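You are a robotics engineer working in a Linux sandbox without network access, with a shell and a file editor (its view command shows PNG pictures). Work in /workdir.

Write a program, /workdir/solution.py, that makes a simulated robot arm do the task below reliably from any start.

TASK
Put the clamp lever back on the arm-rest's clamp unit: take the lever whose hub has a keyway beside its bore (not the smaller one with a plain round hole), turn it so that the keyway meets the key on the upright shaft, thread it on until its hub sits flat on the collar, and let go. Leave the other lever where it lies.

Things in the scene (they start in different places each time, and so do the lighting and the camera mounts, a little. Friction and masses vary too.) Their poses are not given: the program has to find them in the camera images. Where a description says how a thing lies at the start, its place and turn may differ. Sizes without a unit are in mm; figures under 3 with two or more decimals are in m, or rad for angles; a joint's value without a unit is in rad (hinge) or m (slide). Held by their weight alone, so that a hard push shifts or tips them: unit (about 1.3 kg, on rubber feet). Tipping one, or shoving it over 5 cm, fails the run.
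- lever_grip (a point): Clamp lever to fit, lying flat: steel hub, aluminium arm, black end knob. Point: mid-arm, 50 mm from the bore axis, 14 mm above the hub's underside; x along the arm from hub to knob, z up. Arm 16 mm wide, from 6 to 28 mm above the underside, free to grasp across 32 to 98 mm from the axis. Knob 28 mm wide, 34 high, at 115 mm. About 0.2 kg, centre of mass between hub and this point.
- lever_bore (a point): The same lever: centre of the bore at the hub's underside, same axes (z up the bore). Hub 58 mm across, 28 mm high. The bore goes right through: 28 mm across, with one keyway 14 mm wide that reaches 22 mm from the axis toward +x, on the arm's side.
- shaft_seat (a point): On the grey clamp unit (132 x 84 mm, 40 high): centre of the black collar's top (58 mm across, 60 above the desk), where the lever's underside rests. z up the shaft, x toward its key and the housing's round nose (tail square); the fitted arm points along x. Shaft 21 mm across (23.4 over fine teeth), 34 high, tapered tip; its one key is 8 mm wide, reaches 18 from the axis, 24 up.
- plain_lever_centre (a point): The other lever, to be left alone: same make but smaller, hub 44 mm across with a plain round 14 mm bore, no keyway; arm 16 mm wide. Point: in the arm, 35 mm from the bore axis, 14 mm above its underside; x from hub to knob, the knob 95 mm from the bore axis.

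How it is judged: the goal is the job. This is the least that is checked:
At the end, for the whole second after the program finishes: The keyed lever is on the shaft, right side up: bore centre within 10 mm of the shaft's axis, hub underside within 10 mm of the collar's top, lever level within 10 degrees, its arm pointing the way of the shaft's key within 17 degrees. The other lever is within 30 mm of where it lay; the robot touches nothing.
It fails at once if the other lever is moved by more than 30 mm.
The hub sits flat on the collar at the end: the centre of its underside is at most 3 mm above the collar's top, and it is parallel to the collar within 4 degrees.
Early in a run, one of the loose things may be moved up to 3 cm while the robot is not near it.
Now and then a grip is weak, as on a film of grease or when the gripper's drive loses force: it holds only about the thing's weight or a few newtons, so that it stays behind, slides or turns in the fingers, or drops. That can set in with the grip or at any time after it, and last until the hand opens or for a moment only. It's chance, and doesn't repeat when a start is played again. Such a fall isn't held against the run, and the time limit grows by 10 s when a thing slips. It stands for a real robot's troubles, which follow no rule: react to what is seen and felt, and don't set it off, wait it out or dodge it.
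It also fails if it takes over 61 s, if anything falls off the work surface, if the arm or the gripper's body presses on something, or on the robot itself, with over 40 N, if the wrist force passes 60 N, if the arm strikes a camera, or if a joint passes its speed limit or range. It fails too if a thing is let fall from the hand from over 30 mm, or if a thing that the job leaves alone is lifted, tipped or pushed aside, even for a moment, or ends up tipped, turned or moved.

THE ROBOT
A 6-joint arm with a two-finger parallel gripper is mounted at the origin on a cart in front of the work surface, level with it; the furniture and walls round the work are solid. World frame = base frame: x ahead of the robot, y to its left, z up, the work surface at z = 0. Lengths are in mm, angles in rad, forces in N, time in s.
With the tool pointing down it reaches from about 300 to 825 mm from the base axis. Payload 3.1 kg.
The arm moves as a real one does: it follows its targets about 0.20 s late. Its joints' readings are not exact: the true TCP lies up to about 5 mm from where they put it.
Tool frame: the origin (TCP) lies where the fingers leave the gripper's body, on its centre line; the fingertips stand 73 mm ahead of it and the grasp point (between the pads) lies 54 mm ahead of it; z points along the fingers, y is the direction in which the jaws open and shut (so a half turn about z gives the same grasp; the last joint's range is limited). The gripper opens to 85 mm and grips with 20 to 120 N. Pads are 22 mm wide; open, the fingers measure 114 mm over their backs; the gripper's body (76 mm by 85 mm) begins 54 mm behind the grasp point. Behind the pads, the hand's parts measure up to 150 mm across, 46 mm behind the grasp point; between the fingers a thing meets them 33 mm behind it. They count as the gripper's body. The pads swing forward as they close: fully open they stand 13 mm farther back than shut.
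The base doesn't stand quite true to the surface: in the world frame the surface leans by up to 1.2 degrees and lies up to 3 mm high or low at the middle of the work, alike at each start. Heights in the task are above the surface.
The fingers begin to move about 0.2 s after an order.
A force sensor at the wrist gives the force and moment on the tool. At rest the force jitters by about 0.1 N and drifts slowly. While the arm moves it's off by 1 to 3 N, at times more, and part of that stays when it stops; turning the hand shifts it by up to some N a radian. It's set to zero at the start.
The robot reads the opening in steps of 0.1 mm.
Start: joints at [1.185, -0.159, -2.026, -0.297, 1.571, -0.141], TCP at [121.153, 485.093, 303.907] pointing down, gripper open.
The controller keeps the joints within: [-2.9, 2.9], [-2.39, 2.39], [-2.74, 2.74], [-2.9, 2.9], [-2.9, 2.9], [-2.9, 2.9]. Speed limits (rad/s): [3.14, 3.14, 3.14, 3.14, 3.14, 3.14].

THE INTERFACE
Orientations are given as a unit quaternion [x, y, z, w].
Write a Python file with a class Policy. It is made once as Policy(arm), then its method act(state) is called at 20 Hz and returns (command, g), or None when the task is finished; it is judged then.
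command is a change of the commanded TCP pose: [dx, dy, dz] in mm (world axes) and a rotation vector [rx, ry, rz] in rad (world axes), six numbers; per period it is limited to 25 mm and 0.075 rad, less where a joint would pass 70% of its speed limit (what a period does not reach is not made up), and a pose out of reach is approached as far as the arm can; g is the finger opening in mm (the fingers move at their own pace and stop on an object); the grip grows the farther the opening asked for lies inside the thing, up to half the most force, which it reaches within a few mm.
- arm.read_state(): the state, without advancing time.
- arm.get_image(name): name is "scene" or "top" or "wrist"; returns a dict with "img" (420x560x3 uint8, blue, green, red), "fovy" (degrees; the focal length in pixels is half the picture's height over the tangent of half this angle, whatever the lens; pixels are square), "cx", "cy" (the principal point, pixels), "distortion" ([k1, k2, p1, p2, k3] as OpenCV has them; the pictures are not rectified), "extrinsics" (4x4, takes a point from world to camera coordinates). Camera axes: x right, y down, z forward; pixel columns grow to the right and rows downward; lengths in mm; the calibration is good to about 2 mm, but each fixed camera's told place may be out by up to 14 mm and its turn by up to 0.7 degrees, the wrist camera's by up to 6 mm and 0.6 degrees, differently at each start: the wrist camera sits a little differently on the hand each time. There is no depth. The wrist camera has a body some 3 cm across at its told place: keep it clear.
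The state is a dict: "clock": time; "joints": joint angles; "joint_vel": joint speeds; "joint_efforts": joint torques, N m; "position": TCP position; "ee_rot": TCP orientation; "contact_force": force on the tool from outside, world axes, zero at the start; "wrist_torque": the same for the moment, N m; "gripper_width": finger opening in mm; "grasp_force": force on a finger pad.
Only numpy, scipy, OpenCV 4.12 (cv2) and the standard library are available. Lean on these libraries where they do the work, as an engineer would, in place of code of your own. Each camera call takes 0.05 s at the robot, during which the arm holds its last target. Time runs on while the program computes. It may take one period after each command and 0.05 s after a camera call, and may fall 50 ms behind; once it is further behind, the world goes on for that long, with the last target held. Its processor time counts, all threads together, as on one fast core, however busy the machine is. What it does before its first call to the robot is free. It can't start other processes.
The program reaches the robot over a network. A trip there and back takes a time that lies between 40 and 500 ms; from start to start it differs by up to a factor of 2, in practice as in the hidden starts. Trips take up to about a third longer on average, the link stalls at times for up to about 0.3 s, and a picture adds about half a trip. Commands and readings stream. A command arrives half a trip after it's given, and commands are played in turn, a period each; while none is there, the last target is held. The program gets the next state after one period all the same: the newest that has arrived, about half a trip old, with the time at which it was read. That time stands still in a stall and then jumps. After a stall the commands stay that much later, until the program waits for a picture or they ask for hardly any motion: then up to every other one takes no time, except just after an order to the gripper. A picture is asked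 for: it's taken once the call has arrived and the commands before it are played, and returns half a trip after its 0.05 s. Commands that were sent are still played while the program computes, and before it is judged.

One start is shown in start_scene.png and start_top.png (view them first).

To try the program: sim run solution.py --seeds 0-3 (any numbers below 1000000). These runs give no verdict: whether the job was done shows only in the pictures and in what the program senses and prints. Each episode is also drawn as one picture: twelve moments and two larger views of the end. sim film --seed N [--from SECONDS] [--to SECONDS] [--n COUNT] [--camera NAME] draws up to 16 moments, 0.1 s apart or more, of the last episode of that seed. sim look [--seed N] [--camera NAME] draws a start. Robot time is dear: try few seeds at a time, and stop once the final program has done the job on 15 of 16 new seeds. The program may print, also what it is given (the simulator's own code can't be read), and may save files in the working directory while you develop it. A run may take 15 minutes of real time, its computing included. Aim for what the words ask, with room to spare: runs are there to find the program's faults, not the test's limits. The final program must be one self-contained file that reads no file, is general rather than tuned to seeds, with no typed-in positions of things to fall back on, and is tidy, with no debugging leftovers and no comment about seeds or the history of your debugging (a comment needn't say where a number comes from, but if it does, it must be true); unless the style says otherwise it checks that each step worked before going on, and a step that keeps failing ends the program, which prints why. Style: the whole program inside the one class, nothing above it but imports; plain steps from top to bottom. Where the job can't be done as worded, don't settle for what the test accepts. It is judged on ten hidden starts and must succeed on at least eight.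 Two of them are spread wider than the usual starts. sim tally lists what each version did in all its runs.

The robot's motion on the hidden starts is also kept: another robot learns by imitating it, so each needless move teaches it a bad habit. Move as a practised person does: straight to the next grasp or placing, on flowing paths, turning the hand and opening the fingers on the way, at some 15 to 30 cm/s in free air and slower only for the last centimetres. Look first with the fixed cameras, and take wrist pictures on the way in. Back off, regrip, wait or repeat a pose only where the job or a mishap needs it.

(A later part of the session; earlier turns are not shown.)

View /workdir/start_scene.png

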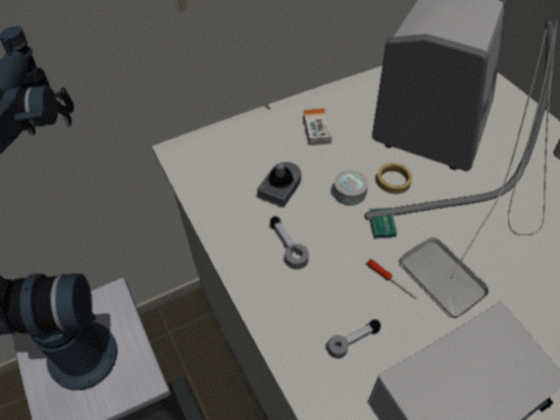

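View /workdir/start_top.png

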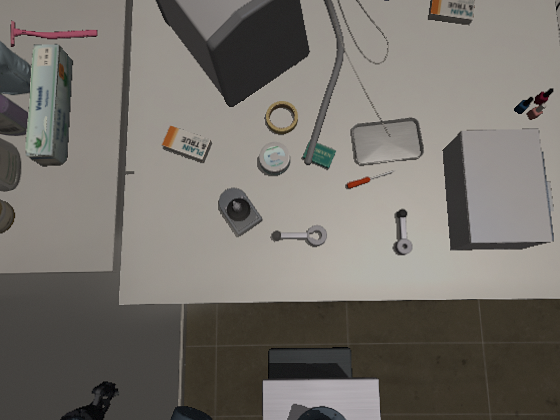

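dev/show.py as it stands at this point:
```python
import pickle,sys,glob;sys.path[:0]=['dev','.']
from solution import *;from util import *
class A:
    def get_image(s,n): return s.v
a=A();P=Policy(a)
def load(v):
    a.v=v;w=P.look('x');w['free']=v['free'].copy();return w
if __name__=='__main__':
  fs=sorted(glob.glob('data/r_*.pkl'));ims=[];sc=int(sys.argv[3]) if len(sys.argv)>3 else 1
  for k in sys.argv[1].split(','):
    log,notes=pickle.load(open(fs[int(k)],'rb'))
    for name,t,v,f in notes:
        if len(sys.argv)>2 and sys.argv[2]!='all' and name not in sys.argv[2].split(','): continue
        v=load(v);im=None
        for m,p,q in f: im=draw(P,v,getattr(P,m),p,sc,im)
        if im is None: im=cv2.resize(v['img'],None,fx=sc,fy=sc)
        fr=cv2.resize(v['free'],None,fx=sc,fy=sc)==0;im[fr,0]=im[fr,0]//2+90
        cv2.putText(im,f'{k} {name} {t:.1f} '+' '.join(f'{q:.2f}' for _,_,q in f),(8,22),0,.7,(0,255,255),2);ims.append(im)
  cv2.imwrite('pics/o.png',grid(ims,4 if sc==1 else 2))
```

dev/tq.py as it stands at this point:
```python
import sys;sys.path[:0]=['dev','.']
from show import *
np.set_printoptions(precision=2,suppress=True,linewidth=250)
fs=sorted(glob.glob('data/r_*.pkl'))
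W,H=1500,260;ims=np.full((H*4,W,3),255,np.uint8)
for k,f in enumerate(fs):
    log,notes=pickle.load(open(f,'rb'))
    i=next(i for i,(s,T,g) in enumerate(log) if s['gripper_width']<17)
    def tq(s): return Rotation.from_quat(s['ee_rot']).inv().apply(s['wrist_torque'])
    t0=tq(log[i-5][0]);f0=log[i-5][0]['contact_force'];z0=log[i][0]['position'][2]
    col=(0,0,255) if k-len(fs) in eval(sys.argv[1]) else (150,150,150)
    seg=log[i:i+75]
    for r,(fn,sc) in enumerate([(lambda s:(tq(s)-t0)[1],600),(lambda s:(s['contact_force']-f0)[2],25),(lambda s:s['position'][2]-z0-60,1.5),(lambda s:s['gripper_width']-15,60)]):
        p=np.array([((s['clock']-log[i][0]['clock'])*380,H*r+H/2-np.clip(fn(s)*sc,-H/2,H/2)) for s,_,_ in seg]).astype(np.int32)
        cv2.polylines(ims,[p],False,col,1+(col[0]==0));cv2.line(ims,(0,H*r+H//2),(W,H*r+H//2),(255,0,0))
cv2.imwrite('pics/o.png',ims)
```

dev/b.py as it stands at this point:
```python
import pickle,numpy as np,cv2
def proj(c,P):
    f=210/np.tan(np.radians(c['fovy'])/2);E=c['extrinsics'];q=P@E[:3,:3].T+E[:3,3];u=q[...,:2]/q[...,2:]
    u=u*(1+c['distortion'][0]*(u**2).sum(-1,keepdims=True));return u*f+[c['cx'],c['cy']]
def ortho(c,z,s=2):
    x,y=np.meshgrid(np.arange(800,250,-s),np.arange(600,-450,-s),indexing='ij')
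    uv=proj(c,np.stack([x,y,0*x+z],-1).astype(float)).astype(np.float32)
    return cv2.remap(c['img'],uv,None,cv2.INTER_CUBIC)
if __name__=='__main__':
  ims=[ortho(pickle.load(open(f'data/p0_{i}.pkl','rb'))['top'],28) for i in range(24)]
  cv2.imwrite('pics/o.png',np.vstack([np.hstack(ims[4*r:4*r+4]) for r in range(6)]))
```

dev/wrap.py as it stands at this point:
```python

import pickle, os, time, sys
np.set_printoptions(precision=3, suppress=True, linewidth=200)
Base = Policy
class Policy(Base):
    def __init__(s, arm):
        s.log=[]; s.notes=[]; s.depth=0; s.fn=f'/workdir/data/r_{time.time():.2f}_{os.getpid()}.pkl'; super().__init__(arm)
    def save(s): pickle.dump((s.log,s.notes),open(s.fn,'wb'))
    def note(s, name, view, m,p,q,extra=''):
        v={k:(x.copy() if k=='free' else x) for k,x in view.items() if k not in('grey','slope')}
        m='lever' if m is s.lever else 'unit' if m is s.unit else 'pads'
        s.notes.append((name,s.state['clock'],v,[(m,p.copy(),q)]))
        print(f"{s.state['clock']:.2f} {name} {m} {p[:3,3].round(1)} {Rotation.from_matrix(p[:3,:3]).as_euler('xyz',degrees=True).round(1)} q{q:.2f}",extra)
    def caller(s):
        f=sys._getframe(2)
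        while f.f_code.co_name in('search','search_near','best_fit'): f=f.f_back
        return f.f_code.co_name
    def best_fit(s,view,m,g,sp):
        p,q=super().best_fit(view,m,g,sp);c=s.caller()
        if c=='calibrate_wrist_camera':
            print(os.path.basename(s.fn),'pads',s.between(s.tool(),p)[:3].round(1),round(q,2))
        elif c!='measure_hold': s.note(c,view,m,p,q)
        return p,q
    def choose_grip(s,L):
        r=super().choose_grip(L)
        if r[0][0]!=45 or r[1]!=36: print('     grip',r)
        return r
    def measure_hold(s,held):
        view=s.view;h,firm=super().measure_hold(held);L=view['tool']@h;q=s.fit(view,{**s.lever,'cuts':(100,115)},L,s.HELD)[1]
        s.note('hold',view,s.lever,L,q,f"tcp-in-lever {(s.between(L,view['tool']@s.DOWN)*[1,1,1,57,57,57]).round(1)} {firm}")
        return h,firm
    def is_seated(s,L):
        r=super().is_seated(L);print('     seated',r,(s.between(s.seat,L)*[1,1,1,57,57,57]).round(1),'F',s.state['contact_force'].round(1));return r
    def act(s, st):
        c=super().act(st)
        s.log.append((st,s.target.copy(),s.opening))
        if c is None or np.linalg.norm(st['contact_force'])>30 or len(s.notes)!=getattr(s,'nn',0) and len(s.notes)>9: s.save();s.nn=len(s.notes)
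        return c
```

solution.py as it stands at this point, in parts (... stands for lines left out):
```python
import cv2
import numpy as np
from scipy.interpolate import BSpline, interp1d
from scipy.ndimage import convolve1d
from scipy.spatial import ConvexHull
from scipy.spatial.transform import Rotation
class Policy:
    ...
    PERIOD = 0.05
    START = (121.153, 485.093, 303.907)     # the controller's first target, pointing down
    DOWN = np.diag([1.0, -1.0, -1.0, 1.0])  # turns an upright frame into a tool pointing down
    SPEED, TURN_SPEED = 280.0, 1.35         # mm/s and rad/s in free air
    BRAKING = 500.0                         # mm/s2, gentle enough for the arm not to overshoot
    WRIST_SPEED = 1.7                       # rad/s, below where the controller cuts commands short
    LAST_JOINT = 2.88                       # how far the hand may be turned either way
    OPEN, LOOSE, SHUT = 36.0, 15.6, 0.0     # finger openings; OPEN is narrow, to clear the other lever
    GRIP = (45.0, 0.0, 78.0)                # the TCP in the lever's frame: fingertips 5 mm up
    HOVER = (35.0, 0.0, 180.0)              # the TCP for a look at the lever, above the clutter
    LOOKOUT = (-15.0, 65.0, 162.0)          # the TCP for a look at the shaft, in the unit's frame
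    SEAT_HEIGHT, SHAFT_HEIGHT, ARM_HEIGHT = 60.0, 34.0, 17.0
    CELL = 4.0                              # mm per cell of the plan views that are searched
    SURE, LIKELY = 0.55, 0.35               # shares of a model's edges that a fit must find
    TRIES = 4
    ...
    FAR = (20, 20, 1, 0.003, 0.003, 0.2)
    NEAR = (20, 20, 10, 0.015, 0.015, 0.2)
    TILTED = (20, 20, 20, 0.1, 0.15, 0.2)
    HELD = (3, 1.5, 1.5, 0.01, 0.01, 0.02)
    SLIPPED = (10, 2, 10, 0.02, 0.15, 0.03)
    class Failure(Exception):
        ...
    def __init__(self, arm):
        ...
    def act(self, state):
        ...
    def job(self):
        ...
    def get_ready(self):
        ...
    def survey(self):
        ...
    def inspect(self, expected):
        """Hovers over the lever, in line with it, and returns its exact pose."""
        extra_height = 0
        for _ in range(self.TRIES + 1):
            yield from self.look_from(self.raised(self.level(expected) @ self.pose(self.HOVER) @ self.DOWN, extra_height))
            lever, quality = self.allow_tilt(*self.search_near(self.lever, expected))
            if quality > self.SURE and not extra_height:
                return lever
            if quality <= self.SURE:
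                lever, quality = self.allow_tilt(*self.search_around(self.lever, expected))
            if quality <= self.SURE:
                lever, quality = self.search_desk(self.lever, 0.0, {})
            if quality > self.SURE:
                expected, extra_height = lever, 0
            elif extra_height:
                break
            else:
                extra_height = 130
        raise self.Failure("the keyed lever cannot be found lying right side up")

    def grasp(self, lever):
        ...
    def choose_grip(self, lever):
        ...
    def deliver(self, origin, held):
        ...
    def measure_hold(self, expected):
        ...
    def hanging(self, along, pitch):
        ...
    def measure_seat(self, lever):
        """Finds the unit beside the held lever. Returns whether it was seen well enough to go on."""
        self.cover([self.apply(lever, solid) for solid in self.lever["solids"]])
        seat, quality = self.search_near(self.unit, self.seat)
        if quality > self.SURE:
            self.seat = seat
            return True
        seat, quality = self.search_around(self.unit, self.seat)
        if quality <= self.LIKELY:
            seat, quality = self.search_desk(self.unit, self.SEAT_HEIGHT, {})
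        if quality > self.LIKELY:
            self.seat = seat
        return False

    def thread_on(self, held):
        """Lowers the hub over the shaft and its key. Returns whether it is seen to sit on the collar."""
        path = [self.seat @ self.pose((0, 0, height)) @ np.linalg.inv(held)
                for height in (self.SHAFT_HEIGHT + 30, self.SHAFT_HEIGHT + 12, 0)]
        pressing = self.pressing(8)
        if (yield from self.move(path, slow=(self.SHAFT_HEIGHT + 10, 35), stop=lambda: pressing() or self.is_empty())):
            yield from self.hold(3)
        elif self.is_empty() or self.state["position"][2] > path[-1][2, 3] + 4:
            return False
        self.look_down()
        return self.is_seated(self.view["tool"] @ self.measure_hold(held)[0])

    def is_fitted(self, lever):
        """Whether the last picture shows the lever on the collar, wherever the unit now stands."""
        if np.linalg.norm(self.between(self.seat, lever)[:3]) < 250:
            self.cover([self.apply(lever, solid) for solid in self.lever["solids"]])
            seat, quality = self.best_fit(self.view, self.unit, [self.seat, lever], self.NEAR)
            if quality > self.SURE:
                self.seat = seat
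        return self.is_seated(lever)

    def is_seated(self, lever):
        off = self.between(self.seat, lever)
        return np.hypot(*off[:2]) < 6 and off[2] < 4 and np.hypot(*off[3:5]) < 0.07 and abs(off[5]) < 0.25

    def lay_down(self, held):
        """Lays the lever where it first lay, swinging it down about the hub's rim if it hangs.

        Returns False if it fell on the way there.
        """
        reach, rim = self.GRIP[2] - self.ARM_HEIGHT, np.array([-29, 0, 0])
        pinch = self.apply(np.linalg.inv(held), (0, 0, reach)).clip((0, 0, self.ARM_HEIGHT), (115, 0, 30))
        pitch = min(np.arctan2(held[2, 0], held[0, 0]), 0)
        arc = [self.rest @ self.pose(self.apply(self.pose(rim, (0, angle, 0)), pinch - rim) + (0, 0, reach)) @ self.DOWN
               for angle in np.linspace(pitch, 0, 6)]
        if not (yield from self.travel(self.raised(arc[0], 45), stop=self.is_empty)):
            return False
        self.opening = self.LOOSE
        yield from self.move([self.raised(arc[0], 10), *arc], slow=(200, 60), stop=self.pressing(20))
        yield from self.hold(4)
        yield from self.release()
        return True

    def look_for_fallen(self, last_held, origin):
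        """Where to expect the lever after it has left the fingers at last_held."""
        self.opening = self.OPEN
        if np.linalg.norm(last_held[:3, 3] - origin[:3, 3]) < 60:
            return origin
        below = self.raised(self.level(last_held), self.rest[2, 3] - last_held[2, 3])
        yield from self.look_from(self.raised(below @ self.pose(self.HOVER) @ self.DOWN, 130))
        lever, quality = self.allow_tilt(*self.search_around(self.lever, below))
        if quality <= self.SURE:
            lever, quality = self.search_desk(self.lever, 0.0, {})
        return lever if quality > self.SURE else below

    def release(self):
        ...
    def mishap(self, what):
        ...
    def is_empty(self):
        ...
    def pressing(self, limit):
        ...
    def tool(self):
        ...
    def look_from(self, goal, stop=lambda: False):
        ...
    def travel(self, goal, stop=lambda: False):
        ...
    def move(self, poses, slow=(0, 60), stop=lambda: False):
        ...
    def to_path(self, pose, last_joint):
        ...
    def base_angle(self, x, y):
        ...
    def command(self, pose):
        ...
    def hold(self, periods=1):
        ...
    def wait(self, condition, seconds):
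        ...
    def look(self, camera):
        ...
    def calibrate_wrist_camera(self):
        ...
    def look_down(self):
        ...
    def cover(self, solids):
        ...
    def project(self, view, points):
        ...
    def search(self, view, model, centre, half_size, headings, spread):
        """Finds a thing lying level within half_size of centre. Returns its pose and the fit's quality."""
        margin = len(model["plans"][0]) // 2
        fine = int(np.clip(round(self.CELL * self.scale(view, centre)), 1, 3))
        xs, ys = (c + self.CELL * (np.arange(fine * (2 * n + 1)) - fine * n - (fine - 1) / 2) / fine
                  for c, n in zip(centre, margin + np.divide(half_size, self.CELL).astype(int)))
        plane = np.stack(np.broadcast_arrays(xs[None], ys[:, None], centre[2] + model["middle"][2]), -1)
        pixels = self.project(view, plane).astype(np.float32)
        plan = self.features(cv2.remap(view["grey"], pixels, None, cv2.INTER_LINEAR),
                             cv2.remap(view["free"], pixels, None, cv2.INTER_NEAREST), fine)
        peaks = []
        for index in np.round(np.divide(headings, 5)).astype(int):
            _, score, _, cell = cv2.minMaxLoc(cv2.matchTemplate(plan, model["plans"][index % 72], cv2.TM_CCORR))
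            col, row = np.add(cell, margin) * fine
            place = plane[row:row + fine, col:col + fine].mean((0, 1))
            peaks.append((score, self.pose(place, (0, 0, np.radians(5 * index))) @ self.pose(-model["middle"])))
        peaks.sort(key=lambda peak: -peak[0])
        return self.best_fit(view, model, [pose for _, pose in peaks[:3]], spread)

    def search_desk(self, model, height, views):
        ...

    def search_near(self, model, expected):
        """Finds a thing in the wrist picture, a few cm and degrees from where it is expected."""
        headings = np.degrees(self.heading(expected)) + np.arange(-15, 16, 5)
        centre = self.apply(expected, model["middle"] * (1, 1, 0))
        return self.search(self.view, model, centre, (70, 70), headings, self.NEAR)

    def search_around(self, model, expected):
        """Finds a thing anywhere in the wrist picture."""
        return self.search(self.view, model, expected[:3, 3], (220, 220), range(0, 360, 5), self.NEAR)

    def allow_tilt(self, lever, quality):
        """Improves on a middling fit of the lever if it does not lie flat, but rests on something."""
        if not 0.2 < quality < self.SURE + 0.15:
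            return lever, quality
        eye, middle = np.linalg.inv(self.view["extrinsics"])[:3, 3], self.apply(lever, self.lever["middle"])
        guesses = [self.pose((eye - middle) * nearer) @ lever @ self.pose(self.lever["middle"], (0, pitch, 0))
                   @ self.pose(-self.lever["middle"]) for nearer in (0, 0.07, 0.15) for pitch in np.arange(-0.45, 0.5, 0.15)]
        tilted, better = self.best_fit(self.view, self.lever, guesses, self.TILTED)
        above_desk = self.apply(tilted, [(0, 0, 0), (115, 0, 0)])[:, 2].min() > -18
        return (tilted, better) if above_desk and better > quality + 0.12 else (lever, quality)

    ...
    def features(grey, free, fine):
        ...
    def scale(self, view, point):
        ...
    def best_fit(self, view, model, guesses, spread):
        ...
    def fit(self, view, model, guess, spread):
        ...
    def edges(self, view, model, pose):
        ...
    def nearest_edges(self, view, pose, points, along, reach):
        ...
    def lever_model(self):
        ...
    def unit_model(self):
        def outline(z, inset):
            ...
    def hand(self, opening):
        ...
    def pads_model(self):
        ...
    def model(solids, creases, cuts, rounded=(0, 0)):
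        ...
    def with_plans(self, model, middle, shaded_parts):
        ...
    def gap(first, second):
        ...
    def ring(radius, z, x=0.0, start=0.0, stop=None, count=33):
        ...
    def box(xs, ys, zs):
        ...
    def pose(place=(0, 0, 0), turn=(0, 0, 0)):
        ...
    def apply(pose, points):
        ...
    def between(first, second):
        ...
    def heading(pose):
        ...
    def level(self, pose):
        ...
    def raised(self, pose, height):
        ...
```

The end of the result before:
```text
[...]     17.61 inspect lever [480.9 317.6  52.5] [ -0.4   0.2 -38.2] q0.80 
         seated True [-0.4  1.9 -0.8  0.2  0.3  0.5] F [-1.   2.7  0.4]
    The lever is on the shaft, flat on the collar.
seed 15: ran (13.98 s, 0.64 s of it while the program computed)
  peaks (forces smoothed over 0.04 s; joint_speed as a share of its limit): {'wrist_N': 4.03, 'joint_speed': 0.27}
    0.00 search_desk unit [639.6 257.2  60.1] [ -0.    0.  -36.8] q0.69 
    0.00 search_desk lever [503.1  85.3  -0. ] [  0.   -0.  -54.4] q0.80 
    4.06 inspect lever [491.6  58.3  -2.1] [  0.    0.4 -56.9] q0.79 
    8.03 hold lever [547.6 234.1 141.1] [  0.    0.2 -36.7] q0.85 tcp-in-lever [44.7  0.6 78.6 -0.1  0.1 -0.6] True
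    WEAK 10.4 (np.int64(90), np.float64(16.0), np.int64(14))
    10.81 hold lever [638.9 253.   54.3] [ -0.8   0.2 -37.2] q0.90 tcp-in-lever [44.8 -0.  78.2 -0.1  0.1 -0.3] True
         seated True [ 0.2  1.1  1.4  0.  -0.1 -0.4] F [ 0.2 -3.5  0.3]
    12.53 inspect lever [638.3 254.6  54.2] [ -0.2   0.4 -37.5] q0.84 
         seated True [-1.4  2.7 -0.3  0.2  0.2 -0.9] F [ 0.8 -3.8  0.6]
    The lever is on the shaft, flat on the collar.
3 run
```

```bash
cd /workdir; python3 - <<'E'
import sys;sys.path[:0]=['dev','.']
from show import *
np.set_printoptions(precision=1,suppress=True,linewidth=200)
ims=[]
for f in sorted(glob.glob('data/r_*.pkl'))[-6:-3]:
    log,notes=pickle.load(open(f,'rb'));print(f,notes[0][3][0][1][:3,3])
    for s,T,g in log:
        if np.linalg.norm(s['contact_force'])>18: print(round(s['clock'],2),s['position'],T[:3,3],s['contact_force'],g,s['gripper_width'])
    for n in notes:
        if n[0]=='search_around' or n[0]=='hold' and n[3][0][2]<.3:
            im=n[2]['img'].copy();cv2.putText(im,f'{f[-8:-4]} {n[0]} {n[1]:.1f}',(8,22),0,.7,(0,255,255),2);ims.append(im)
cv2.imwrite('pics/o.png',grid(ims,3))
E
```

View /workdir/pics/o.png

```text
data/r_1799215747.78_3074.pkl [482.4 186.7  59.9]
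16.04 [536.6 199.6 142.1] [533.7 197.8 179.4] [-2.9 -0.3 17.8] 0.0 14.169999999999998
16.09 [536.8 199.7 142. ] [530.6 196.1 190.7] [-3.4 -0.7 19.1] 0.0 14.169999999999998
16.14 [536.8 199.8 142.1] [524.8 192.9 200.1] [-3.1 -0.9 18.4] 0.0 14.169999999999998
16.19 [536.8 199.7 142.1] [516.3 188.3 206.9] [-1.5 -0.2 18.6] 0.0 14.169999999999998
20.12 [535.1 199.1 141.8] [532.3 197.8 133.1] [-3.4 -1.1 20.2] 36.0 14.169999999999998
20.54 [536.2 199.1 140.3] [532.3 197.8 133.1] [-1.7 -0.9 21.3] 36.0 14.169999999999998
20.59 [536.2 199.1 140.3] [532.3 197.8 133.1] [-1.8 -0.9 21.4] 36.0 14.169999999999998
20.64 [536.2 199.1 140.3] [532.3 197.8 133.1] [-1.8 -1.  21.5] 36.0 14.169999999999998
20.69 [536.2 199.1 140.3] [532.3 197.8 133.1] [-1.9 -0.9 21.6] 36.0 14.169999999999998
20.74 [536.2 199.1 140.3] [532.3 197.8 133.1] [-2.  -1.  21.6] 36.0 14.169999999999998
20.79 [536.2 199.1 140.3] [532.3 197.8 133.1] [-1.9 -0.9 21.6] 36.0 14.169999999999998
20.84 [536.2 199.1 140.3] [532.3 197.8 133.1] [-1.9 -1.  21.6] 36.0 14.169999999999998
20.89 [536.2 199.1 140.3] [532.3 197.8 133.1] [-2.  -1.  21.5] 36.0 14.169999999999998
data/r_1799215747.86_3072.pkl [587.2 137.3  60. ]
17.6 [ 619.2 -111.4   97.7] [ 619.6 -106.8   77.3] [-5.6  0.7 20.3] 15.6 15.6
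17.64 [ 620.8 -111.5   97.4] [ 619.6 -106.8   77.3] [-7.1 -0.1 26.3] 15.6 15.6
17.7 [ 623.4 -111.7   97.2] [ 619.6 -106.8   77.3] [-7.5 -0.7 27.4] 15.6 15.6
17.75 [ 625.3 -111.8   97. ] [ 619.6 -106.8   77.3] [-9.5 -0.9 31.5] 15.6 15.6
17.8 [ 626.7 -111.9   96.7] [ 619.6 -106.8   77.3] [-9.7 -0.7 36.8] 36.0 15.6
17.85 [ 627.8 -112.    96.5] [ 619.6 -106.8   77.3] [-10.7  -1.2  39.4] 36.0 15.6
17.9 [ 628.6 -112.1   96.4] [ 619.6 -106.8   77.3] [-10.9  -1.   41.2] 36.0 15.6
17.95 [ 629.1 -112.2   96.3] [ 619.6 -106.8   77.3] [-11.2  -1.3  42.4] 36.0 15.6
18.0 [ 629.4 -112.2   96.3] [ 619.6 -106.8   77.3] [-11.4  -1.5  42.4] 36.0 15.6
18.05 [ 629.7 -112.2   96.3] [ 619.6 -106.8   77.3] [-11.3  -1.4  42.2] 36.0 15.6
18.1 [ 629.9 -112.3   96.3] [ 619.6 -106.8   77.3] [-11.3  -1.3  42.6] 36.0 15.6
18.15 [ 630.  -112.3   96.3] [ 619.6 -106.8   77.3] [-11.4  -1.3  42.6] 36.0 15.6
18.2 [ 630.1 -112.3   96.3] [ 619.6 -106.8   77.3] [-11.3  -1.5  42.5] 36.0 15.6
26.27 [641.7 103.4 151. ] [638.3 103.8 143.5] [ 6.2 -4.6 18.1] 0.0 11.7
26.32 [642.4 103.3 151.4] [638.3 103.8 143.5] [ 0.6 -6.6 22.9] 0.0 4.549999999999999
26.74 [643.8 103.4 150.8] [638.3 103.8 143.5] [-3.5 -4.2 29. ] 0.0 0.7799999999999999
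26.79 [643.7 103.3 150.9] [638.3 103.8 143.5] [-2.5 -4.1 28. ] 0.0 0.65
26.84 [643.7 103.3 150.9] [643.7 103.3 151. ] [-2.  -4.  27.4] 36.0 0.65
26.89 [643.7 103.3 150.9] [643.7 103.4 151.8] [-1.6 -3.9 27. ] 36.0 0.65
26.94 [643.7 103.3 150.9] [643.6 103.4 153.7] [-1.5 -3.9 26.8] 36.0 0.65
26.99 [643.7 103.3 150.9] [643.6 103.4 157.6] [-1.4 -3.9 26.6] 36.0 0.65
27.04 [643.7 103.3 150.9] [643.5 103.5 163.9] [-1.4 -3.9 26.6] 36.0 0.65
27.09 [643.7 103.3 150.9] [643.3 103.6 172.6] [-1.3 -3.9 26.6] 36.0 0.65
27.14 [643.7 103.3 150.9] [643.1 103.8 183.5] [-1.2 -3.8 26.5] 36.0 0.65
27.18 [643.6 103.3 150.9] [643.  103.9 195.9] [-0.8 -3.9 25.9] 36.0 0.65
27.24 [643.6 103.3 151. ] [642.8 104.  209.3] [ 1.3 -3.8 23.7] 36.0 0.65
27.28 [643.3 102.9 151.1] [642.7 104.1 223. ] [-1.2 -7.4 25.4] 36.0 4.159999999999999
27.34 [642.3 102.3 151.4] [642.7 104.1 236.6] [ 4.4 -7.1 19.1] 36.0 12.61
data/r_1799215747.87_3073.pkl [602.9 230.9  60.1]
```

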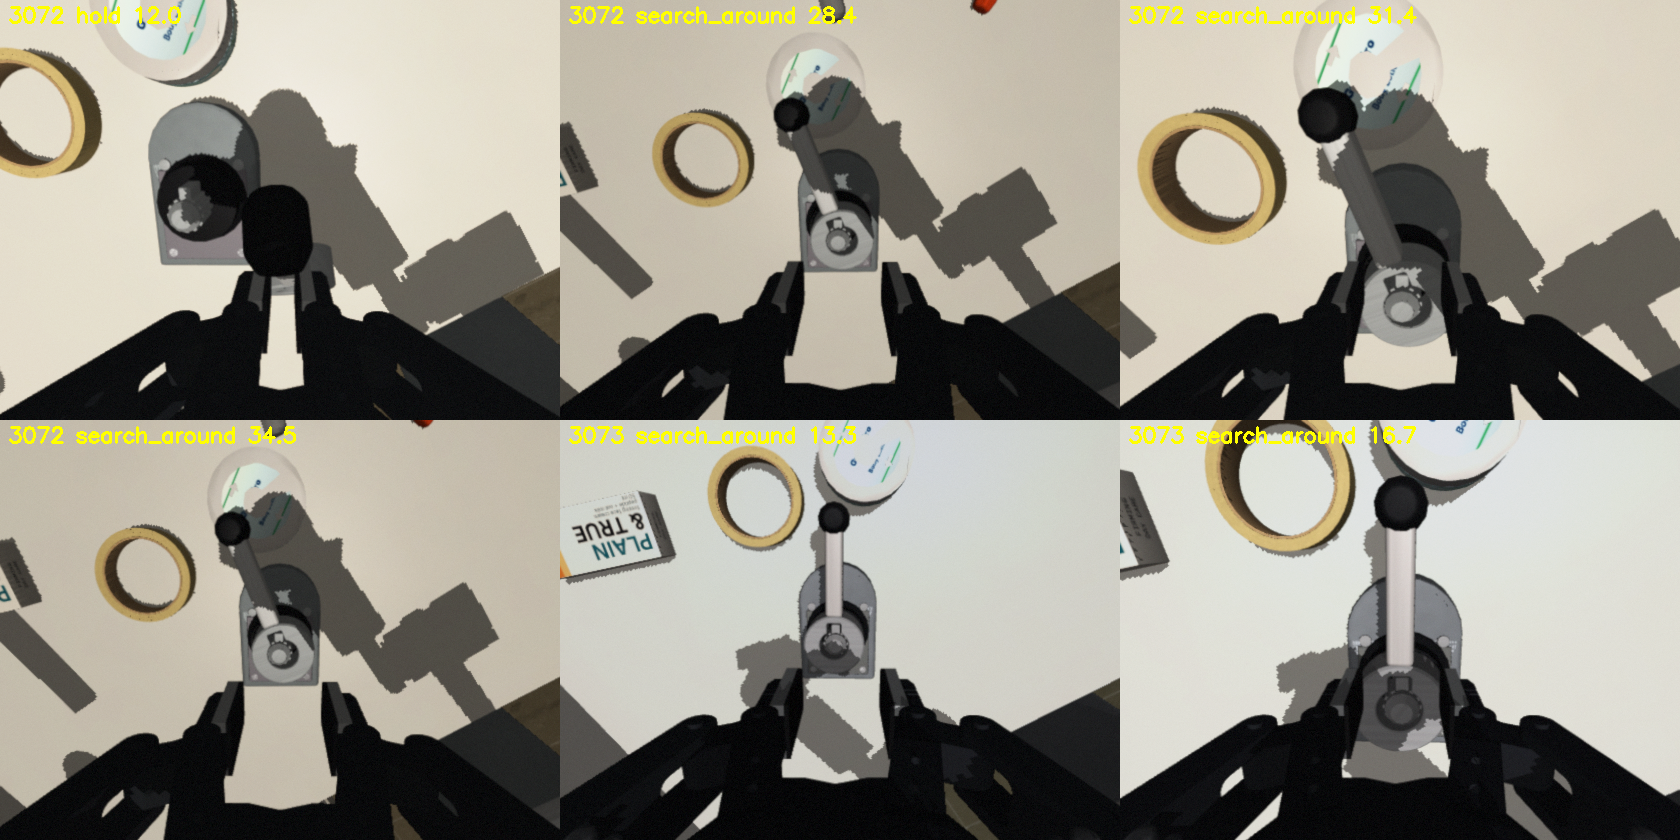

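```bash
cd /workdir; python3 - <<'E'
s=open('solution.py').read()
s=s.replace("""            if quality <= self.SURE:
                lever, quality = self.allow_tilt(*self.search_around(self.lever, expected))
            if quality <= self.SURE:
                lever, quality = self.search_desk(self.lever, 0.0, {})
""","""            if quality <= self.SURE:
                lever, quality = self.search_anywhere(expected)
""")
s=s.replace("""        lever, quality = self.allow_tilt(*self.search_around(self.lever, below))
        if quality <= self.SURE:
            lever, quality = self.search_desk(self.lever, 0.0, {})
""","""        lever, quality = self.search_anywhere(below)
""")
s=s.replace("self.search_around(self.unit, self.seat)","self.search_around(self.unit, self.seat[:3, 3], 200)")
a=s.index("    def search_around(");b=s.index("    def allow_tilt")
s=s[:a]+'''    def search_around(self, model, centre, half_size):
        """Finds a thing in the wrist picture, whichever way it is turned."""
        return self.search(self.view, model, centre, (half_size, half_size), range(0, 360, 5), self.NEAR)

    def search_anywhere(self, expected):
        """Finds a stray lever: in the wrist picture on the desk or on the unit, else with the fixed cameras."""
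        seat = self.seat[:3, 3]
        for centre, half_size in (((*expected[:2, 3], seat[2] - self.SEAT_HEIGHT + 5), 240), (seat + (0, 0, 10), 80)):
            lever, quality = self.allow_tilt(*self.search_around(self.lever, centre, half_size))
            if quality > self.SURE:
                return lever, quality
        return self.search_desk(self.lever, 0.0, {})

'''+s[b:]
s=s.replace("np.linspace(pitch, 0, 6)]","np.linspace(pitch, max(pitch, -0.15), 6)]")
s=s.replace("""        elif self.is_empty() or self.state["position"][2] > path[-1][2, 3] + 4:""","""        elif self.is_empty() or self.state["position"][2] > path[-1][2, 3] + 8:""")
s=s.replace("""        return self.is_seated(self.view["tool"] @ self.measure_hold(held)[0])""","""        return self.is_seated(self.view["tool"] @ self.measure_hold(held)[0], gap=8, tilt=0.15)""")
s=s.replace("""        return self.is_seated(lever)

    def is_seated(self, lever):""","""        return self.is_seated(lever, gap=3, tilt=0.06)

    def is_seated(self, lever, gap, tilt):""").replace("off[2] < 4 and np.hypot(*off[3:5]) < 0.07","off[2] < gap and np.hypot(*off[3:5]) < tilt")
s=s.replace("""        plan = self.features(cv2.remap(view["grey"], pixels, None, cv2.INTER_LINEAR),
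                             cv2.remap(view["free"], pixels, None, cv2.INTER_NEAREST), fine)
""","""        free = cv2.remap(view["free"], pixels, None, cv2.INTER_NEAREST)
        if not free.any():
            return self.pose(centre), 0.0
        plan = self.features(cv2.remap(view["grey"], pixels, None, cv2.INTER_LINEAR), free, fine)
""")
open('solution.py','w').write(s)
w=open('dev/wrap.py').read().replace("def is_seated(s,L):","def is_seated(s,L,**k):").replace("super().is_seated(L)","super().is_seated(L,**k)");open('dev/wrap.py','w').write(w)
E
python3 - <<'E'
import sys,time;sys.path[:0]=['dev','.']
from show import *
np.set_printoptions(precision=1,suppress=True,linewidth=200)
P.search_desk=lambda *a:(np.eye(4),0)
for k,seat in(('3072',P.pose((599,127,54),(0,0,-.596))),('3073',P.pose((607,217,52.5),(0,0,-.576)))):
  log,notes=pickle.load(open(glob.glob(f'data/r_*{k}.pkl')[0],'rb'));P.seat=seat
  for n in notes:
    if n[0]=='search_around':
        P.view=load(n[2]);t=time.time();p,q=P.search_anywhere(seat);print(k,round(n[1],1),round(q,2),p[:3,3],Rotation.from_matrix(p[:3,:3]).as_euler('xyz',degrees=True),round(time.time()-t,2))
E
cat solution.py
```

```text
3072 28.4 0.69 [598.1 125.5  53.8] [ -0.5  -0.3 -13.4] 0.72
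3072 31.4 0 [0. 0. 0.] [0. 0. 0.] 0.55
3072 34.5 0.56 [598.3 126.4  51.1] [  0.8  -3.8 -13.8] 0.43
3073 13.3 0.86 [605.9 218.8  52.4] [ -0.5  -0.  -33.5] 0.55
3073 16.7 0.88 [606.7 219.5  53.5] [ -0.1   0.  -33.6] 0.54
import cv2
import numpy as np
from scipy.interpolate import BSpline, interp1d
from scipy.ndimage import convolve1d
from scipy.spatial import ConvexHull
from scipy.spatial.transform import Rotation


class Policy:
    """Fits the keyed clamp lever onto the clamp unit's shaft.

    Poses are 4x4 matrices in mm. The lever's origin is lever_bore, the unit's shaft_seat.
    The lever is held with its knob under the wrist camera, so that one picture shows both
    how it sits in the fingers and where the shaft is. Steps are generators of commands.
    """

    PERIOD = 0.05
    START = (121.153, 485.093, 303.907)     # the controller's first target, pointing down
    DOWN = np.diag([1.0, -1.0, -1.0, 1.0])  # turns an upright frame into a tool pointing down
    SPEED, TURN_SPEED = 280.0, 1.35         # mm/s and rad/s in free air
    BRAKING = 500.0                         # mm/s2, gentle enough for the arm not to overshoot
    WRIST_SPEED = 1.7                       # rad/s, below where the controller cuts commands short
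    LAST_JOINT = 2.88                       # how far the hand may be turned either way
    OPEN, LOOSE, SHUT = 36.0, 15.6, 0.0     # finger openings; OPEN is narrow, to clear the other lever
    GRIP = (45.0, 0.0, 78.0)                # the TCP in the lever's frame: fingertips 5 mm up
    HOVER = (35.0, 0.0, 180.0)              # the TCP for a look at the lever, above the clutter
    LOOKOUT = (-15.0, 65.0, 162.0)          # the TCP for a look at the shaft, in the unit's frame
    SEAT_HEIGHT, SHAFT_HEIGHT, ARM_HEIGHT = 60.0, 34.0, 17.0
    CELL = 4.0                              # mm per cell of the plan views that are searched
    SURE, LIKELY = 0.55, 0.35               # shares of a model's edges that a fit must find
    TRIES = 4

    # How far a fit may stray from its guess: x, y, z in mm and the turns about them in rad.
    FAR = (20, 20, 1, 0.003, 0.003, 0.2)
    NEAR = (20, 20, 10, 0.015, 0.015, 0.2)
    TILTED = (20, 20, 20, 0.1, 0.15, 0.2)
    HELD = (3, 1.5, 1.5, 0.01, 0.01, 0.02)
    SLIPPED = (10, 2, 10, 0.02, 0.15, 0.03)

    class Failure(Exception):
        """The job cannot go on."""

    def __init__(self, arm):
        self.arm = arm
        self.lever, self.unit, self.pads = self.lever_model(), self.unit_model(), self.pads_model()
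        self.steps = self.job()

    def act(self, state):
        self.state = state
        try:
            return next(self.steps, None)
        except self.Failure as why:
            print(f"Stopped: {why}")
            return None

    # ------------------------------------------------------------------ the job

    def job(self):
        self.get_ready()
        lever = yield from self.inspect(self.survey())
        self.rest = self.level(lever)
        for _ in range(self.TRIES):
            held = yield from self.grasp(lever)
            if held is not None:
                lever = yield from self.deliver(lever, held)
            lever = yield from self.inspect(lever)
            if self.is_fitted(lever):
                print("The lever is on the shaft, flat on the collar.")
                return
        raise self.Failure(f"the lever is not on the shaft after {self.TRIES} tries")

    def get_ready(self):
        self.opening, self.in_doubt = self.OPEN, False
        self.target = self.pose(self.START, (0, 0, self.heading(self.tool()))) @ self.DOWN
        x, y, _ = self.state["position"]
        self.shoulder = np.hypot(x, y) * np.sin(np.arctan2(y, x) - self.state["joints"][0])
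        self.calibrate_wrist_camera()

    def survey(self):
        """Finds the unit's seat and the keyed lever with the fixed cameras. Returns the lever's pose."""
        views = {}
        self.seat, quality = self.search_desk(self.unit, self.SEAT_HEIGHT, views)
        if quality < self.LIKELY:
            raise self.Failure("the clamp unit cannot be found")
        lever, quality = self.search_desk(self.lever, 0.0, views)
        if quality < self.LIKELY:
            raise self.Failure("the keyed lever cannot be found")
        return lever

    def inspect(self, expected):
        """Hovers over the lever, in line with it, and returns its exact pose."""
        extra_height = 0
        for _ in range(self.TRIES + 1):
            yield from self.look_from(self.raised(self.level(expected) @ self.pose(self.HOVER) @ self.DOWN, extra_height))
            lever, quality = self.allow_tilt(*self.search_near(self.lever, expected))
            if quality > self.SURE and not extra_height:
                return lever
            if quality <= self.SURE:
                lever, quality = self.search_anywhere(expected)
            if quality > self.SURE:
                expected, extra_height = lever, 0
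            elif extra_height:
                break
            else:
                extra_height = 130
        raise self.Failure("the keyed lever cannot be found lying right side up")

    def grasp(self, lever):
        """Takes the lever by its arm. Returns its pose in the tool frame, or None if the grasp failed."""
        place, self.opening, is_clear = self.choose_grip(lever)
        grip = self.pose(place) @ self.DOWN
        descent = [lever @ self.raised(grip, height) for height in (58, 32, 0)]
        if (yield from self.move(descent, slow=(10, 60) if is_clear else (50, 15), stop=self.pressing(12))):
            for self.opening in range(26, 13, -2):  # gently, as a skewed lever would jolt the wrist
                yield from self.hold()
            self.opening = self.SHUT
            yield from self.wait(lambda: self.state["grasp_force"] > 30 or self.is_empty(), 1.8)
            if self.state["grasp_force"] > 30 and 10 < self.state["gripper_width"] < 18:
                return np.linalg.inv(grip)
            yield from self.release()
        self.mishap("The grasp failed.")
        return None

    def choose_grip(self, lever):
        """Where to grip and how far to open: by the hub, unless the unit is in the hand's way there."""
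        x, _, z = self.GRIP
        options = [((along, 0, height), opening) for height, opening in ((z, self.OPEN), (z, 27), (z + 8, 27))
                   for along in np.arange(x, 88, 10.5)]
        gaps = []
        for place, opening in options:
            tool = np.linalg.inv(self.seat) @ lever @ self.pose(place) @ self.DOWN
            gaps.append(min(self.gap(self.apply(tool, part), solid)
                            for part in self.hand(opening) for solid in self.unit["solids"]))
            if gaps[-1] > 2:
                return place, opening, True
        return *options[np.argmax(gaps)], False

    def deliver(self, origin, held):
        """Carries the lever to the shaft and threads it on. Returns where it should be once let go."""
        side = 1 if self.between(self.seat, origin)[1] > 0 else -1
        lookout = self.pose(np.multiply(self.LOOKOUT, (1, side, 1))) @ self.DOWN
        for _ in range(self.TRIES):
            yield from self.look_from(self.level(self.seat) @ lookout, stop=self.is_empty)
            if self.is_empty():
                break
            held, is_level = self.measure_hold(held)
            if not is_level:
                print("The lever has turned in the fingers: laying it down to grasp it afresh.")
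                if (yield from self.lay_down(held)):
                    return self.rest
                break
            if not self.measure_seat(self.view["tool"] @ held):
                continue
            if (yield from self.thread_on(held)):
                yield from self.release()
                return self.seat
            self.mishap("The hub did not go down onto the collar.")
            if self.is_empty():
                break
        else:
            yield from self.lay_down(held)
            raise self.Failure("the lever does not go onto the shaft")
        print("The lever has slipped out of the fingers.")
        return (yield from self.look_for_fallen(self.last_held @ held, origin))

    def measure_hold(self, expected):
        """The lever's pose in the tool frame, and whether it is level enough to be threaded on."""
        tool = self.view["tool"]
        model = {**self.lever, "cuts": (100, 115)}  # the fingers hide the hub, so the knob counts double
        lever, quality = self.fit(self.view, model, tool @ expected, self.HELD)
        if quality <= self.SURE:
            guesses = [tool @ self.hanging(along, pitch)
                       for along in range(37, 98, 10) for pitch in np.arange(-0.9, 0.5, 0.15)]
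            lever, quality = self.best_fit(self.view, model, guesses, self.SLIPPED)
        if quality <= self.SURE:
            return self.hanging(93, -1.3), False  # out of sight: it dangles from its knob
        _, _, z, _, pitch, _ = self.between(lever, tool @ self.DOWN)
        return np.linalg.inv(tool) @ lever, abs(pitch) < 0.06 and z < self.GRIP[2] + 12

    def hanging(self, along, pitch):
        """The lever in the tool frame when it is pinched that far along its arm and has swung by the pitch."""
        pinch = self.pose((0, 0, self.GRIP[2] - self.ARM_HEIGHT)) @ self.DOWN
        return pinch @ self.pose(turn=(0, pitch, 0)) @ self.pose((-along, 0, -self.ARM_HEIGHT))

    def measure_seat(self, lever):
        """Finds the unit beside the held lever. Returns whether it was seen well enough to go on."""
        self.cover([self.apply(lever, solid) for solid in self.lever["solids"]])
        seat, quality = self.search_near(self.unit, self.seat)
        if quality > self.SURE:
            self.seat = seat
            return True
        seat, quality = self.search_around(self.unit, self.seat[:3, 3], 200)
        if quality <= self.LIKELY:
            seat, quality = self.search_desk(self.unit, self.SEAT_HEIGHT, {})
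        if quality > self.LIKELY:
            self.seat = seat
        return False

    def thread_on(self, held):
        """Lowers the hub over the shaft and its key. Returns whether it is seen to sit on the collar."""
        path = [self.seat @ self.pose((0, 0, height)) @ np.linalg.inv(held)
                for height in (self.SHAFT_HEIGHT + 30, self.SHAFT_HEIGHT + 12, 0)]
        pressing = self.pressing(8)
        if (yield from self.move(path, slow=(self.SHAFT_HEIGHT + 10, 35), stop=lambda: pressing() or self.is_empty())):
            yield from self.hold(3)
        elif self.is_empty() or self.state["position"][2] > path[-1][2, 3] + 8:
            return False
        self.look_down()
        return self.is_seated(self.view["tool"] @ self.measure_hold(held)[0], gap=8, tilt=0.15)

    def is_fitted(self, lever):
        """Whether the last picture shows the lever on the collar, wherever the unit now stands."""
        if np.linalg.norm(self.between(self.seat, lever)[:3]) < 250:
            self.cover([self.apply(lever, solid) for solid in self.lever["solids"]])
            seat, quality = self.best_fit(self.view, self.unit, [self.seat, lever], self.NEAR)
            if quality > self.SURE:
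                self.seat = seat
        return self.is_seated(lever, gap=3, tilt=0.06)

    def is_seated(self, lever, gap, tilt):
        off = self.between(self.seat, lever)
        return np.hypot(*off[:2]) < 6 and off[2] < gap and np.hypot(*off[3:5]) < tilt and abs(off[5]) < 0.25

    def lay_down(self, held):
        """Lays the lever where it first lay, swinging it down about the hub's rim if it hangs.

        Returns False if it fell on the way there.
        """
        reach, rim = self.GRIP[2] - self.ARM_HEIGHT, np.array([-29, 0, 0])
        pinch = self.apply(np.linalg.inv(held), (0, 0, reach)).clip((0, 0, self.ARM_HEIGHT), (115, 0, 30))
        pitch = min(np.arctan2(held[2, 0], held[0, 0]), 0)
        arc = [self.rest @ self.pose(self.apply(self.pose(rim, (0, angle, 0)), pinch - rim) + (0, 0, reach)) @ self.DOWN
               for angle in np.linspace(pitch, max(pitch, -0.15), 6)]
        if not (yield from self.travel(self.raised(arc[0], 45), stop=self.is_empty)):
            return False
        self.opening = self.LOOSE
        yield from self.move([self.raised(arc[0], 10), *arc], slow=(200, 60), stop=self.pressing(20))
        yield from self.hold(4)
        yield from self.release()
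        return True

    def look_for_fallen(self, last_held, origin):
        """Where to expect the lever after it has left the fingers at last_held."""
        self.opening = self.OPEN
        if np.linalg.norm(last_held[:3, 3] - origin[:3, 3]) < 60:
            return origin
        below = self.raised(self.level(last_held), self.rest[2, 3] - last_held[2, 3])
        yield from self.look_from(self.raised(below @ self.pose(self.HOVER) @ self.DOWN, 130))
        lever, quality = self.search_anywhere(below)
        return lever if quality > self.SURE else below

    def release(self):
        self.opening = self.OPEN
        if not (yield from self.wait(lambda: self.state["gripper_width"] > 22, 3.0)):
            raise self.Failure("the fingers do not open")

    def mishap(self, what):
        print(what)
        self.in_doubt = True

    # ------------------------------------------------------------------ feeling

    def is_empty(self):
        empty = self.state["gripper_width"] < 10
        if not empty:
            self.last_held = self.tool()
        return empty

    def pressing(self, limit):
        """A test for the force on the tool having changed by more than the limit from what it is now."""
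        before = self.state["contact_force"]
        return lambda: np.linalg.norm(self.state["contact_force"] - before) > limit

    def tool(self):
        return self.pose(self.state["position"], Rotation.from_quat(self.state["ee_rot"]).as_rotvec())

    # ------------------------------------------------------------------ moving

    def look_from(self, goal, stop=lambda: False):
        """Travels to the goal and takes a wrist picture.

        The controller does not make up a command that it has cut short, so after a mishap, or if
        the arm is far from its target, the target is taken afresh from the arm at rest.
        """
        yield from self.travel(goal, stop)
        self.look_down()
        off = self.between(self.target, self.tool())
        if self.in_doubt or np.linalg.norm(off[:3]) > 25 or np.linalg.norm(off[3:]) > 0.2:
            yield from self.wait(lambda: np.abs(self.state["joint_vel"]).max() < 0.004, 1.5)
            off = self.between(self.target, self.tool())
            if np.linalg.norm(off[:3]) > 2 or np.linalg.norm(off[3:]) > 0.015:
                self.target = self.tool()
            self.in_doubt = False

    def travel(self, goal, stop=lambda: False):
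        """Goes to the goal through free air: up first if it is higher, and wide of the robot's base."""
< truncated lines 302-417 >
...np.divide(half_size, self.CELL).astype(int)))
        plane = np.stack(np.broadcast_arrays(xs[None], ys[:, None], centre[2] + model["middle"][2]), -1)
        pixels = self.project(view, plane).astype(np.float32)
        free = cv2.remap(view["free"], pixels, None, cv2.INTER_NEAREST)
        if not free.any():
            return self.pose(centre), 0.0
        plan = self.features(cv2.remap(view["grey"], pixels, None, cv2.INTER_LINEAR), free, fine)
        peaks = []
        for index in np.round(np.divide(headings, 5)).astype(int):
            _, score, _, cell = cv2.minMaxLoc(cv2.matchTemplate(plan, model["plans"][index % 72], cv2.TM_CCORR))
            col, row = np.add(cell, margin) * fine
            place = plane[row:row + fine, col:col + fine].mean((0, 1))
            peaks.append((score, self.pose(place, (0, 0, np.radians(5 * index))) @ self.pose(-model["middle"])))
        peaks.sort(key=lambda peak: -peak[0])
        return self.best_fit(view, model, [pose for _, pose in peaks[:3]], spread)

    def search_desk(self, model, height, views):
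        """Finds a thing anywhere in reach with the top camera, or failing that with the scene camera."""
        fits = []
        for camera in ("top", "scene"):
            if camera not in views:
                views[camera] = self.look(camera)
            fits.append(self.search(views[camera], model, (560, 0, height), (260, 540), range(0, 360, 10), self.FAR))
            if fits[-1][1] > self.SURE:
                break
        return max(fits, key=lambda fit: fit[1])

    def search_near(self, model, expected):
        """Finds a thing in the wrist picture, a few cm and degrees from where it is expected."""
        headings = np.degrees(self.heading(expected)) + np.arange(-15, 16, 5)
        centre = self.apply(expected, model["middle"] * (1, 1, 0))
        return self.search(self.view, model, centre, (70, 70), headings, self.NEAR)

    def search_around(self, model, centre, half_size):
        """Finds a thing in the wrist picture, whichever way it is turned."""
        return self.search(self.view, model, centre, (half_size, half_size), range(0, 360, 5), self.NEAR)

    def search_anywhere(self, expected):
        """Finds a stray lever: in the wrist picture on the desk or on the unit, else with the fixed cameras."""
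        seat = self.seat[:3, 3]
        for centre, half_size in (((*expected[:2, 3], seat[2] - self.SEAT_HEIGHT + 5), 240), (seat + (0, 0, 10), 80)):
            lever, quality = self.allow_tilt(*self.search_around(self.lever, centre, half_size))
            if quality > self.SURE:
                return lever, quality
        return self.search_desk(self.lever, 0.0, {})

    def allow_tilt(self, lever, quality):
        """Improves on a middling fit of the lever if it does not lie flat, but rests on something."""
        if not 0.2 < quality < self.SURE + 0.15:
            return lever, quality
        eye, middle = np.linalg.inv(self.view["extrinsics"])[:3, 3], self.apply(lever, self.lever["middle"])
        guesses = [self.pose((eye - middle) * nearer) @ lever @ self.pose(self.lever["middle"], (0, pitch, 0))
                   @ self.pose(-self.lever["middle"]) for nearer in (0, 0.07, 0.15) for pitch in np.arange(-0.45, 0.5, 0.15)]
        tilted, better = self.best_fit(self.view, self.lever, guesses, self.TILTED)
        above_desk = self.apply(tilted, [(0, 0, 0), (115, 0, 0)])[:, 2].min() > -18
        return (tilted, better) if above_desk and better > quality + 0.12 else (lever, quality)

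    @staticmethod
    def features(grey, free, fine):
        """Edge directions and darkness of a plan view, whatever its contrast, in cells of fine pixels."""
        shade = np.log(grey + 30)
        dx, dy = (cv2.Scharr(shade, -1, *order, scale=1000 / 32) for order in ((1, 0), (0, 1)))
        edge = cv2.Canny(dx.astype(np.int16), dy.astype(np.int16), 8, 16, L2gradient=True) > 0
        direction = fine * edge * np.exp(2j * np.arctan2(dy, dx))
        dark = 0.6 * np.clip(np.percentile(shade[free > 0], 75) - shade, 0, 0.8)
        layers = (np.dstack([direction.real, direction.imag, dark]) * free[..., None]).astype(np.float32)
        layers = cv2.resize(layers, None, fx=1 / fine, fy=1 / fine, interpolation=cv2.INTER_AREA)
        return cv2.GaussianBlur(layers, (0, 0), 0.6)

    def scale(self, view, point):
        """Pixels per mm at the point."""
        return view["focal"] / self.apply(view["extrinsics"], point)[2]

    def best_fit(self, view, model, guesses, spread):
        return max((self.fit(view, model, guess, spread) for guess in guesses), key=lambda fit: fit[1])

    def fit(self, view, model, guess, spread):
        """Pulls the model's edges onto the picture's, held to the guess by its spread in each axis.

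        Returns the pose and its quality: the share of the edges found, low if any one part is missing.
        """
        pose, stiffness = guess, np.diag(np.power(spread, -2.0))
        scale = self.scale(view, guess[:3, 3])
        for reach in np.maximum(2, np.round(scale * np.array([6, 4, 2.5, 1.5, 0.8]))):
            points, along = self.edges(view, model, pose)
            if len(points) < 30:
                return guess, 0.0
            normal, targets, strength = self.nearest_edges(view, pose, points, along, reach)
            doubt = np.where(np.digitize(points[:, 0], model["rounded"]) == 1, 3.0, 1.0)
            for _ in range(3):
                world = self.apply(pose, points)
                pixels = self.project(view, world)
                miss = ((targets - pixels) * normal).sum(1)
                shift = ((self.project(view, world + pose[:3, :3].T[:, None]) - pixels) * normal).sum(2).T
                jacobian = np.c_[shift, np.cross(points, shift)]
                weighted = jacobian.T * (0.5 * strength / (doubt ** 2 + (4 * miss / reach) ** 2))
                step = np.linalg.solve(weighted @ jacobian + stiffness,
                                       weighted @ miss - stiffness @ self.between(guess, pose))
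                pose = pose @ self.pose(step[:3], step[3:])
        found = (strength > 0.15) & (np.abs(miss) < max(1.0, 0.7 * scale) * np.sqrt(doubt))
        part = np.digitize(points[:, 0], model["cuts"])
        return pose, 3 / np.sum((np.bincount(part, minlength=3) + 1) / (np.bincount(part, found, 3) + 0.1))

    def edges(self, view, model, pose):
        """Points 2 mm apart on the model's visible outlines and creases, and their directions."""
        lines = [model["creases"]]
        for solid in model["solids"]:
            pixels = self.project(view, self.apply(pose, solid)).astype(np.float32)
            rim = solid[cv2.convexHull(pixels, returnPoints=False)[:, 0]]
            lines.append(np.stack([rim, np.roll(rim, -1, 0)], 1))
        lines = np.concatenate(lines)
        along = lines[:, 1] - lines[:, 0]
        ends = np.cumsum(np.linalg.norm(along, axis=1))
        share, index = np.modf(np.interp(np.arange(1.0, ends[-1], 2.0), np.r_[0, ends], range(len(lines) + 1)))
        along = along[index.astype(int)]
        points = lines[index.astype(int), 0] + along * share[:, None]

        pixels = self.project(view, self.apply(pose, points)).astype(np.float32)
        shown = cv2.remap(view["free"], pixels[None], None, cv2.INTER_NEAREST)[0] > 0
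        eye = np.linalg.inv(view["extrinsics"] @ pose)[:3, 3]
        for faces in model["faces"]:
            # A point is hidden if its ray to the eye enters a solid before it has left it.
            rate = (eye - points) @ faces[:, :3].T + 1e-9
            crossing = -(points @ faces[:, :3].T + faces[:, 3] + 0.3) / rate
            shown &= np.where(rate < 0, crossing, 0).max(1) > np.where(rate > 0, crossing, 1).min(1)
        return points[shown], along[shown]

    def nearest_edges(self, view, pose, points, along, reach):
        """Looks across each model edge, up to reach pixels, for a picture edge running the same way."""
        pixels = self.project(view, self.apply(pose, points))
        tangent = self.project(view, self.apply(pose, points + 0.01 * along)) - pixels
        tangent /= np.linalg.norm(tangent, axis=1, keepdims=True) + 1e-12
        normal = tangent[:, ::-1] * (1, -1)
        steps = np.arange(-reach - 1, reach + 2)
        probes = (pixels[:, None] + steps[:, None] * normal[:, None]).astype(np.float32)
        slope = cv2.remap(view["slope"], probes, None, cv2.INTER_CUBIC)
        across, askew = (np.abs(np.einsum("nsk,nk->ns", slope, axis)) for axis in (normal, tangent))
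        before, here, after = across[:, :-2], across[:, 1:-1], across[:, 2:]
        contrast = np.maximum(here - 2 * askew[:, 1:-1] - 0.5, 0) * (here > before) * (here >= after)
        strength = contrast / (contrast + 3)
        offset = steps[1:-1] + 0.5 * (after - before) / np.maximum(2 * here - before - after, 1e-6)
        best = np.arange(len(points)), (strength * np.exp(-(steps[1:-1] / reach) ** 2)).argmax(1)
        return normal, pixels + (offset * (contrast > 0))[best][:, None] * normal, strength[best]

    # ------------------------------------------------------------------ shapes

    def lever_model(self):
        hub = np.r_[self.ring(28.9, 0), self.ring(28.9, 27.5)]
        arm = np.r_[self.box((25, 106), (-7.8, 7.8), (8, 25.5)), self.box((28, 106), (-6, 6), (6, 28)),
                    self.box([25], (-6, 6), [27])]
        knob = np.concatenate([self.ring(radius, z, x=115, count=17)
                               for radius, z in ((13.2, 0), (14.1, 20.8), (12.7, 28), (8.5, 34))])
        bore = np.r_[[(22, 7, 28)], self.ring(14.3, 28, start=np.pi / 6), [(22, -7, 28), (22, 7, 28)]]
        model = self.model([hub, arm, knob], [self.ring(28.9, 27.5), bore, self.ring(13, 28, x=115, start=2.65, count=5)], (30, 100), (30, 101))
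        return self.with_plans(model, (50, 0, 28), [(hub, 150), (bore[1:-2], 170), (arm, 150), (knob, 30)])

    def unit_model(self):
        def outline(z, inset):
            nose = self.ring(42 - inset, z, x=30, start=-np.pi / 2, stop=np.pi / 2, count=17)
            side = 42 - inset
            return np.r_[nose, self.box([inset - 58], (-side, side), [z]), self.box([inset - 60], (2 - side, side - 2), [z])]

        housing = np.r_[outline(-20, 2.6), outline(-25.3, 0), outline(-51, 0.2), outline(-54, 2)]
        collar = np.r_[self.ring(34.2, -19.6), self.ring(31.9, -10), self.ring(28.8, 0)]
        shaft = np.r_[self.ring(11.7, 0), self.ring(11.7, 25.7), self.ring(6.4, 34)]
        key = self.box((10, 18), (-4, 4), (0, 24))
        key_top = [(11, 4, 24), (18, 4, 24), (18, -4, 24), (11, -4, 24)]
        model = self.model([housing, collar, shaft, key], [self.ring(28.8, 0), self.ring(6.4, 34), key_top], (-35, 35))
        return self.with_plans(model, (6, 0, -22), [(housing, 120), (collar, 30)])

    def hand(self, opening):
        """Convex parts that enclose the fingers, their links and the palm, in the tool frame."""
        y = opening / 2
        finger = np.r_[self.box((-12, 12), (y, y + 9), (10, 74)), self.box((-8, 8), (y, y + 15), (10, 56))]
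        links = np.r_[self.box((-19, 19), (y, y + 17), (-10, 28)), self.box((-15, 15), (y, 72), (-10, 12))]
        return [finger, links, finger * (1, -1, 1), links * (1, -1, 1), self.box((-30, 10.5), (-40, 40), (-10, -1))]

    def pads_model(self):
        """The edges of the fully open pads that face the wrist camera, in the tool frame."""
        lines = np.array([[(8, 42.7, 58), (-8, 42.7, 58)], [(-11, 42.7, 55), (-11, 42.7, 40)],
                          [(11, 44.3, 56), (11, 44.3, 26)], [(11, 49.3, 46), (11, 49.3, 26)],
                          [(10.2, 9, -1.5), (10.2, 17, -1.5)]])
        return self.model([], [*lines, *(lines * (1, -1, 1))], (-9, 9))

    @staticmethod
    def model(solids, creases, cuts, rounded=(0, 0)):
        """A shape made of convex solids, and of polylines along the creases within their outlines.

        The two cuts along x divide it into the parts that a fit must each explain.
        Within the rounded stretch of x, shading blurs where the edges are.
        """
        return {"solids": solids, "cuts": cuts, "rounded": rounded,
                "faces": [np.unique(ConvexHull(solid).equations.round(5), axis=0) for solid in solids],
                "creases": np.concatenate([np.stack([line[:-1], line[1:]], 1) for line in creases])}

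    def with_plans(self, model, middle, shaded_parts):
        """Adds search templates: the shape seen from above about its middle, every 5 degrees."""
        model["middle"], model["plans"] = np.array(middle, float), []
        cells, fine = 45, 5
        for heading in np.radians(np.arange(0, 360, 5)):
            drawing = np.full((cells * fine, cells * fine), 170, np.float32)
            for part, shade in shaded_parts:
                flat = self.apply(self.pose(turn=(0, 0, heading)), part - middle)[:, :2]
                corners = np.round(flat * fine / self.CELL + cells * fine // 2).astype(np.int32)
                cv2.fillConvexPoly(drawing, cv2.convexHull(corners), shade)
            template = self.features(cv2.GaussianBlur(drawing, (0, 0), 1), np.ones_like(drawing), fine)
            template[..., 2] -= cv2.GaussianBlur(template[..., 2], (0, 0), 4)
            model["plans"].append(template / (template ** 2).sum())
        return model

    @staticmethod
    def gap(first, second):
        """A lower bound on the distance between two convex solids; negative if they may overlap."""
        return max((b @ faces[:, :3].T + faces[:, 3]).min(0).max()
                   for faces, b in ((ConvexHull(first).equations, second), (ConvexHull(second).equations, first)))

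    @staticmethod
    def ring(radius, z, x=0.0, start=0.0, stop=None, count=33):
        angles = np.linspace(start, 2 * np.pi - start if stop is None else stop, count)
        return np.c_[x + radius * np.cos(angles), radius * np.sin(angles), np.full(count, z)]

    @staticmethod
    def box(xs, ys, zs):
        return np.array([(x, y, z) for x in xs for y in ys for z in zs], float)

    # ------------------------------------------------------------------ poses

    @staticmethod
    def pose(place=(0, 0, 0), turn=(0, 0, 0)):
        pose = np.eye(4)
        pose[:3, :3] = cv2.Rodrigues(np.array(turn, float))[0]
        pose[:3, 3] = place
        return pose

    @staticmethod
    def apply(pose, points):
        return np.asarray(points) @ pose[:3, :3].T + pose[:3, 3]

    @staticmethod
    def between(first, second):
        """The shift and the rotation vector from one pose to another, in the first's axes."""
        step = np.linalg.inv(first) @ second
        return np.r_[step[:3, 3], Rotation.from_matrix(step[:3, :3]).as_rotvec()]

    @staticmethod
    def heading(pose):
        return np.arctan2(pose[1, 0], pose[0, 0])

    def level(self, pose):
        return self.pose(pose[:3, 3], (0, 0, self.heading(pose)))

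    def raised(self, pose, height):
        return self.pose((0, 0, height)) @ pose
```

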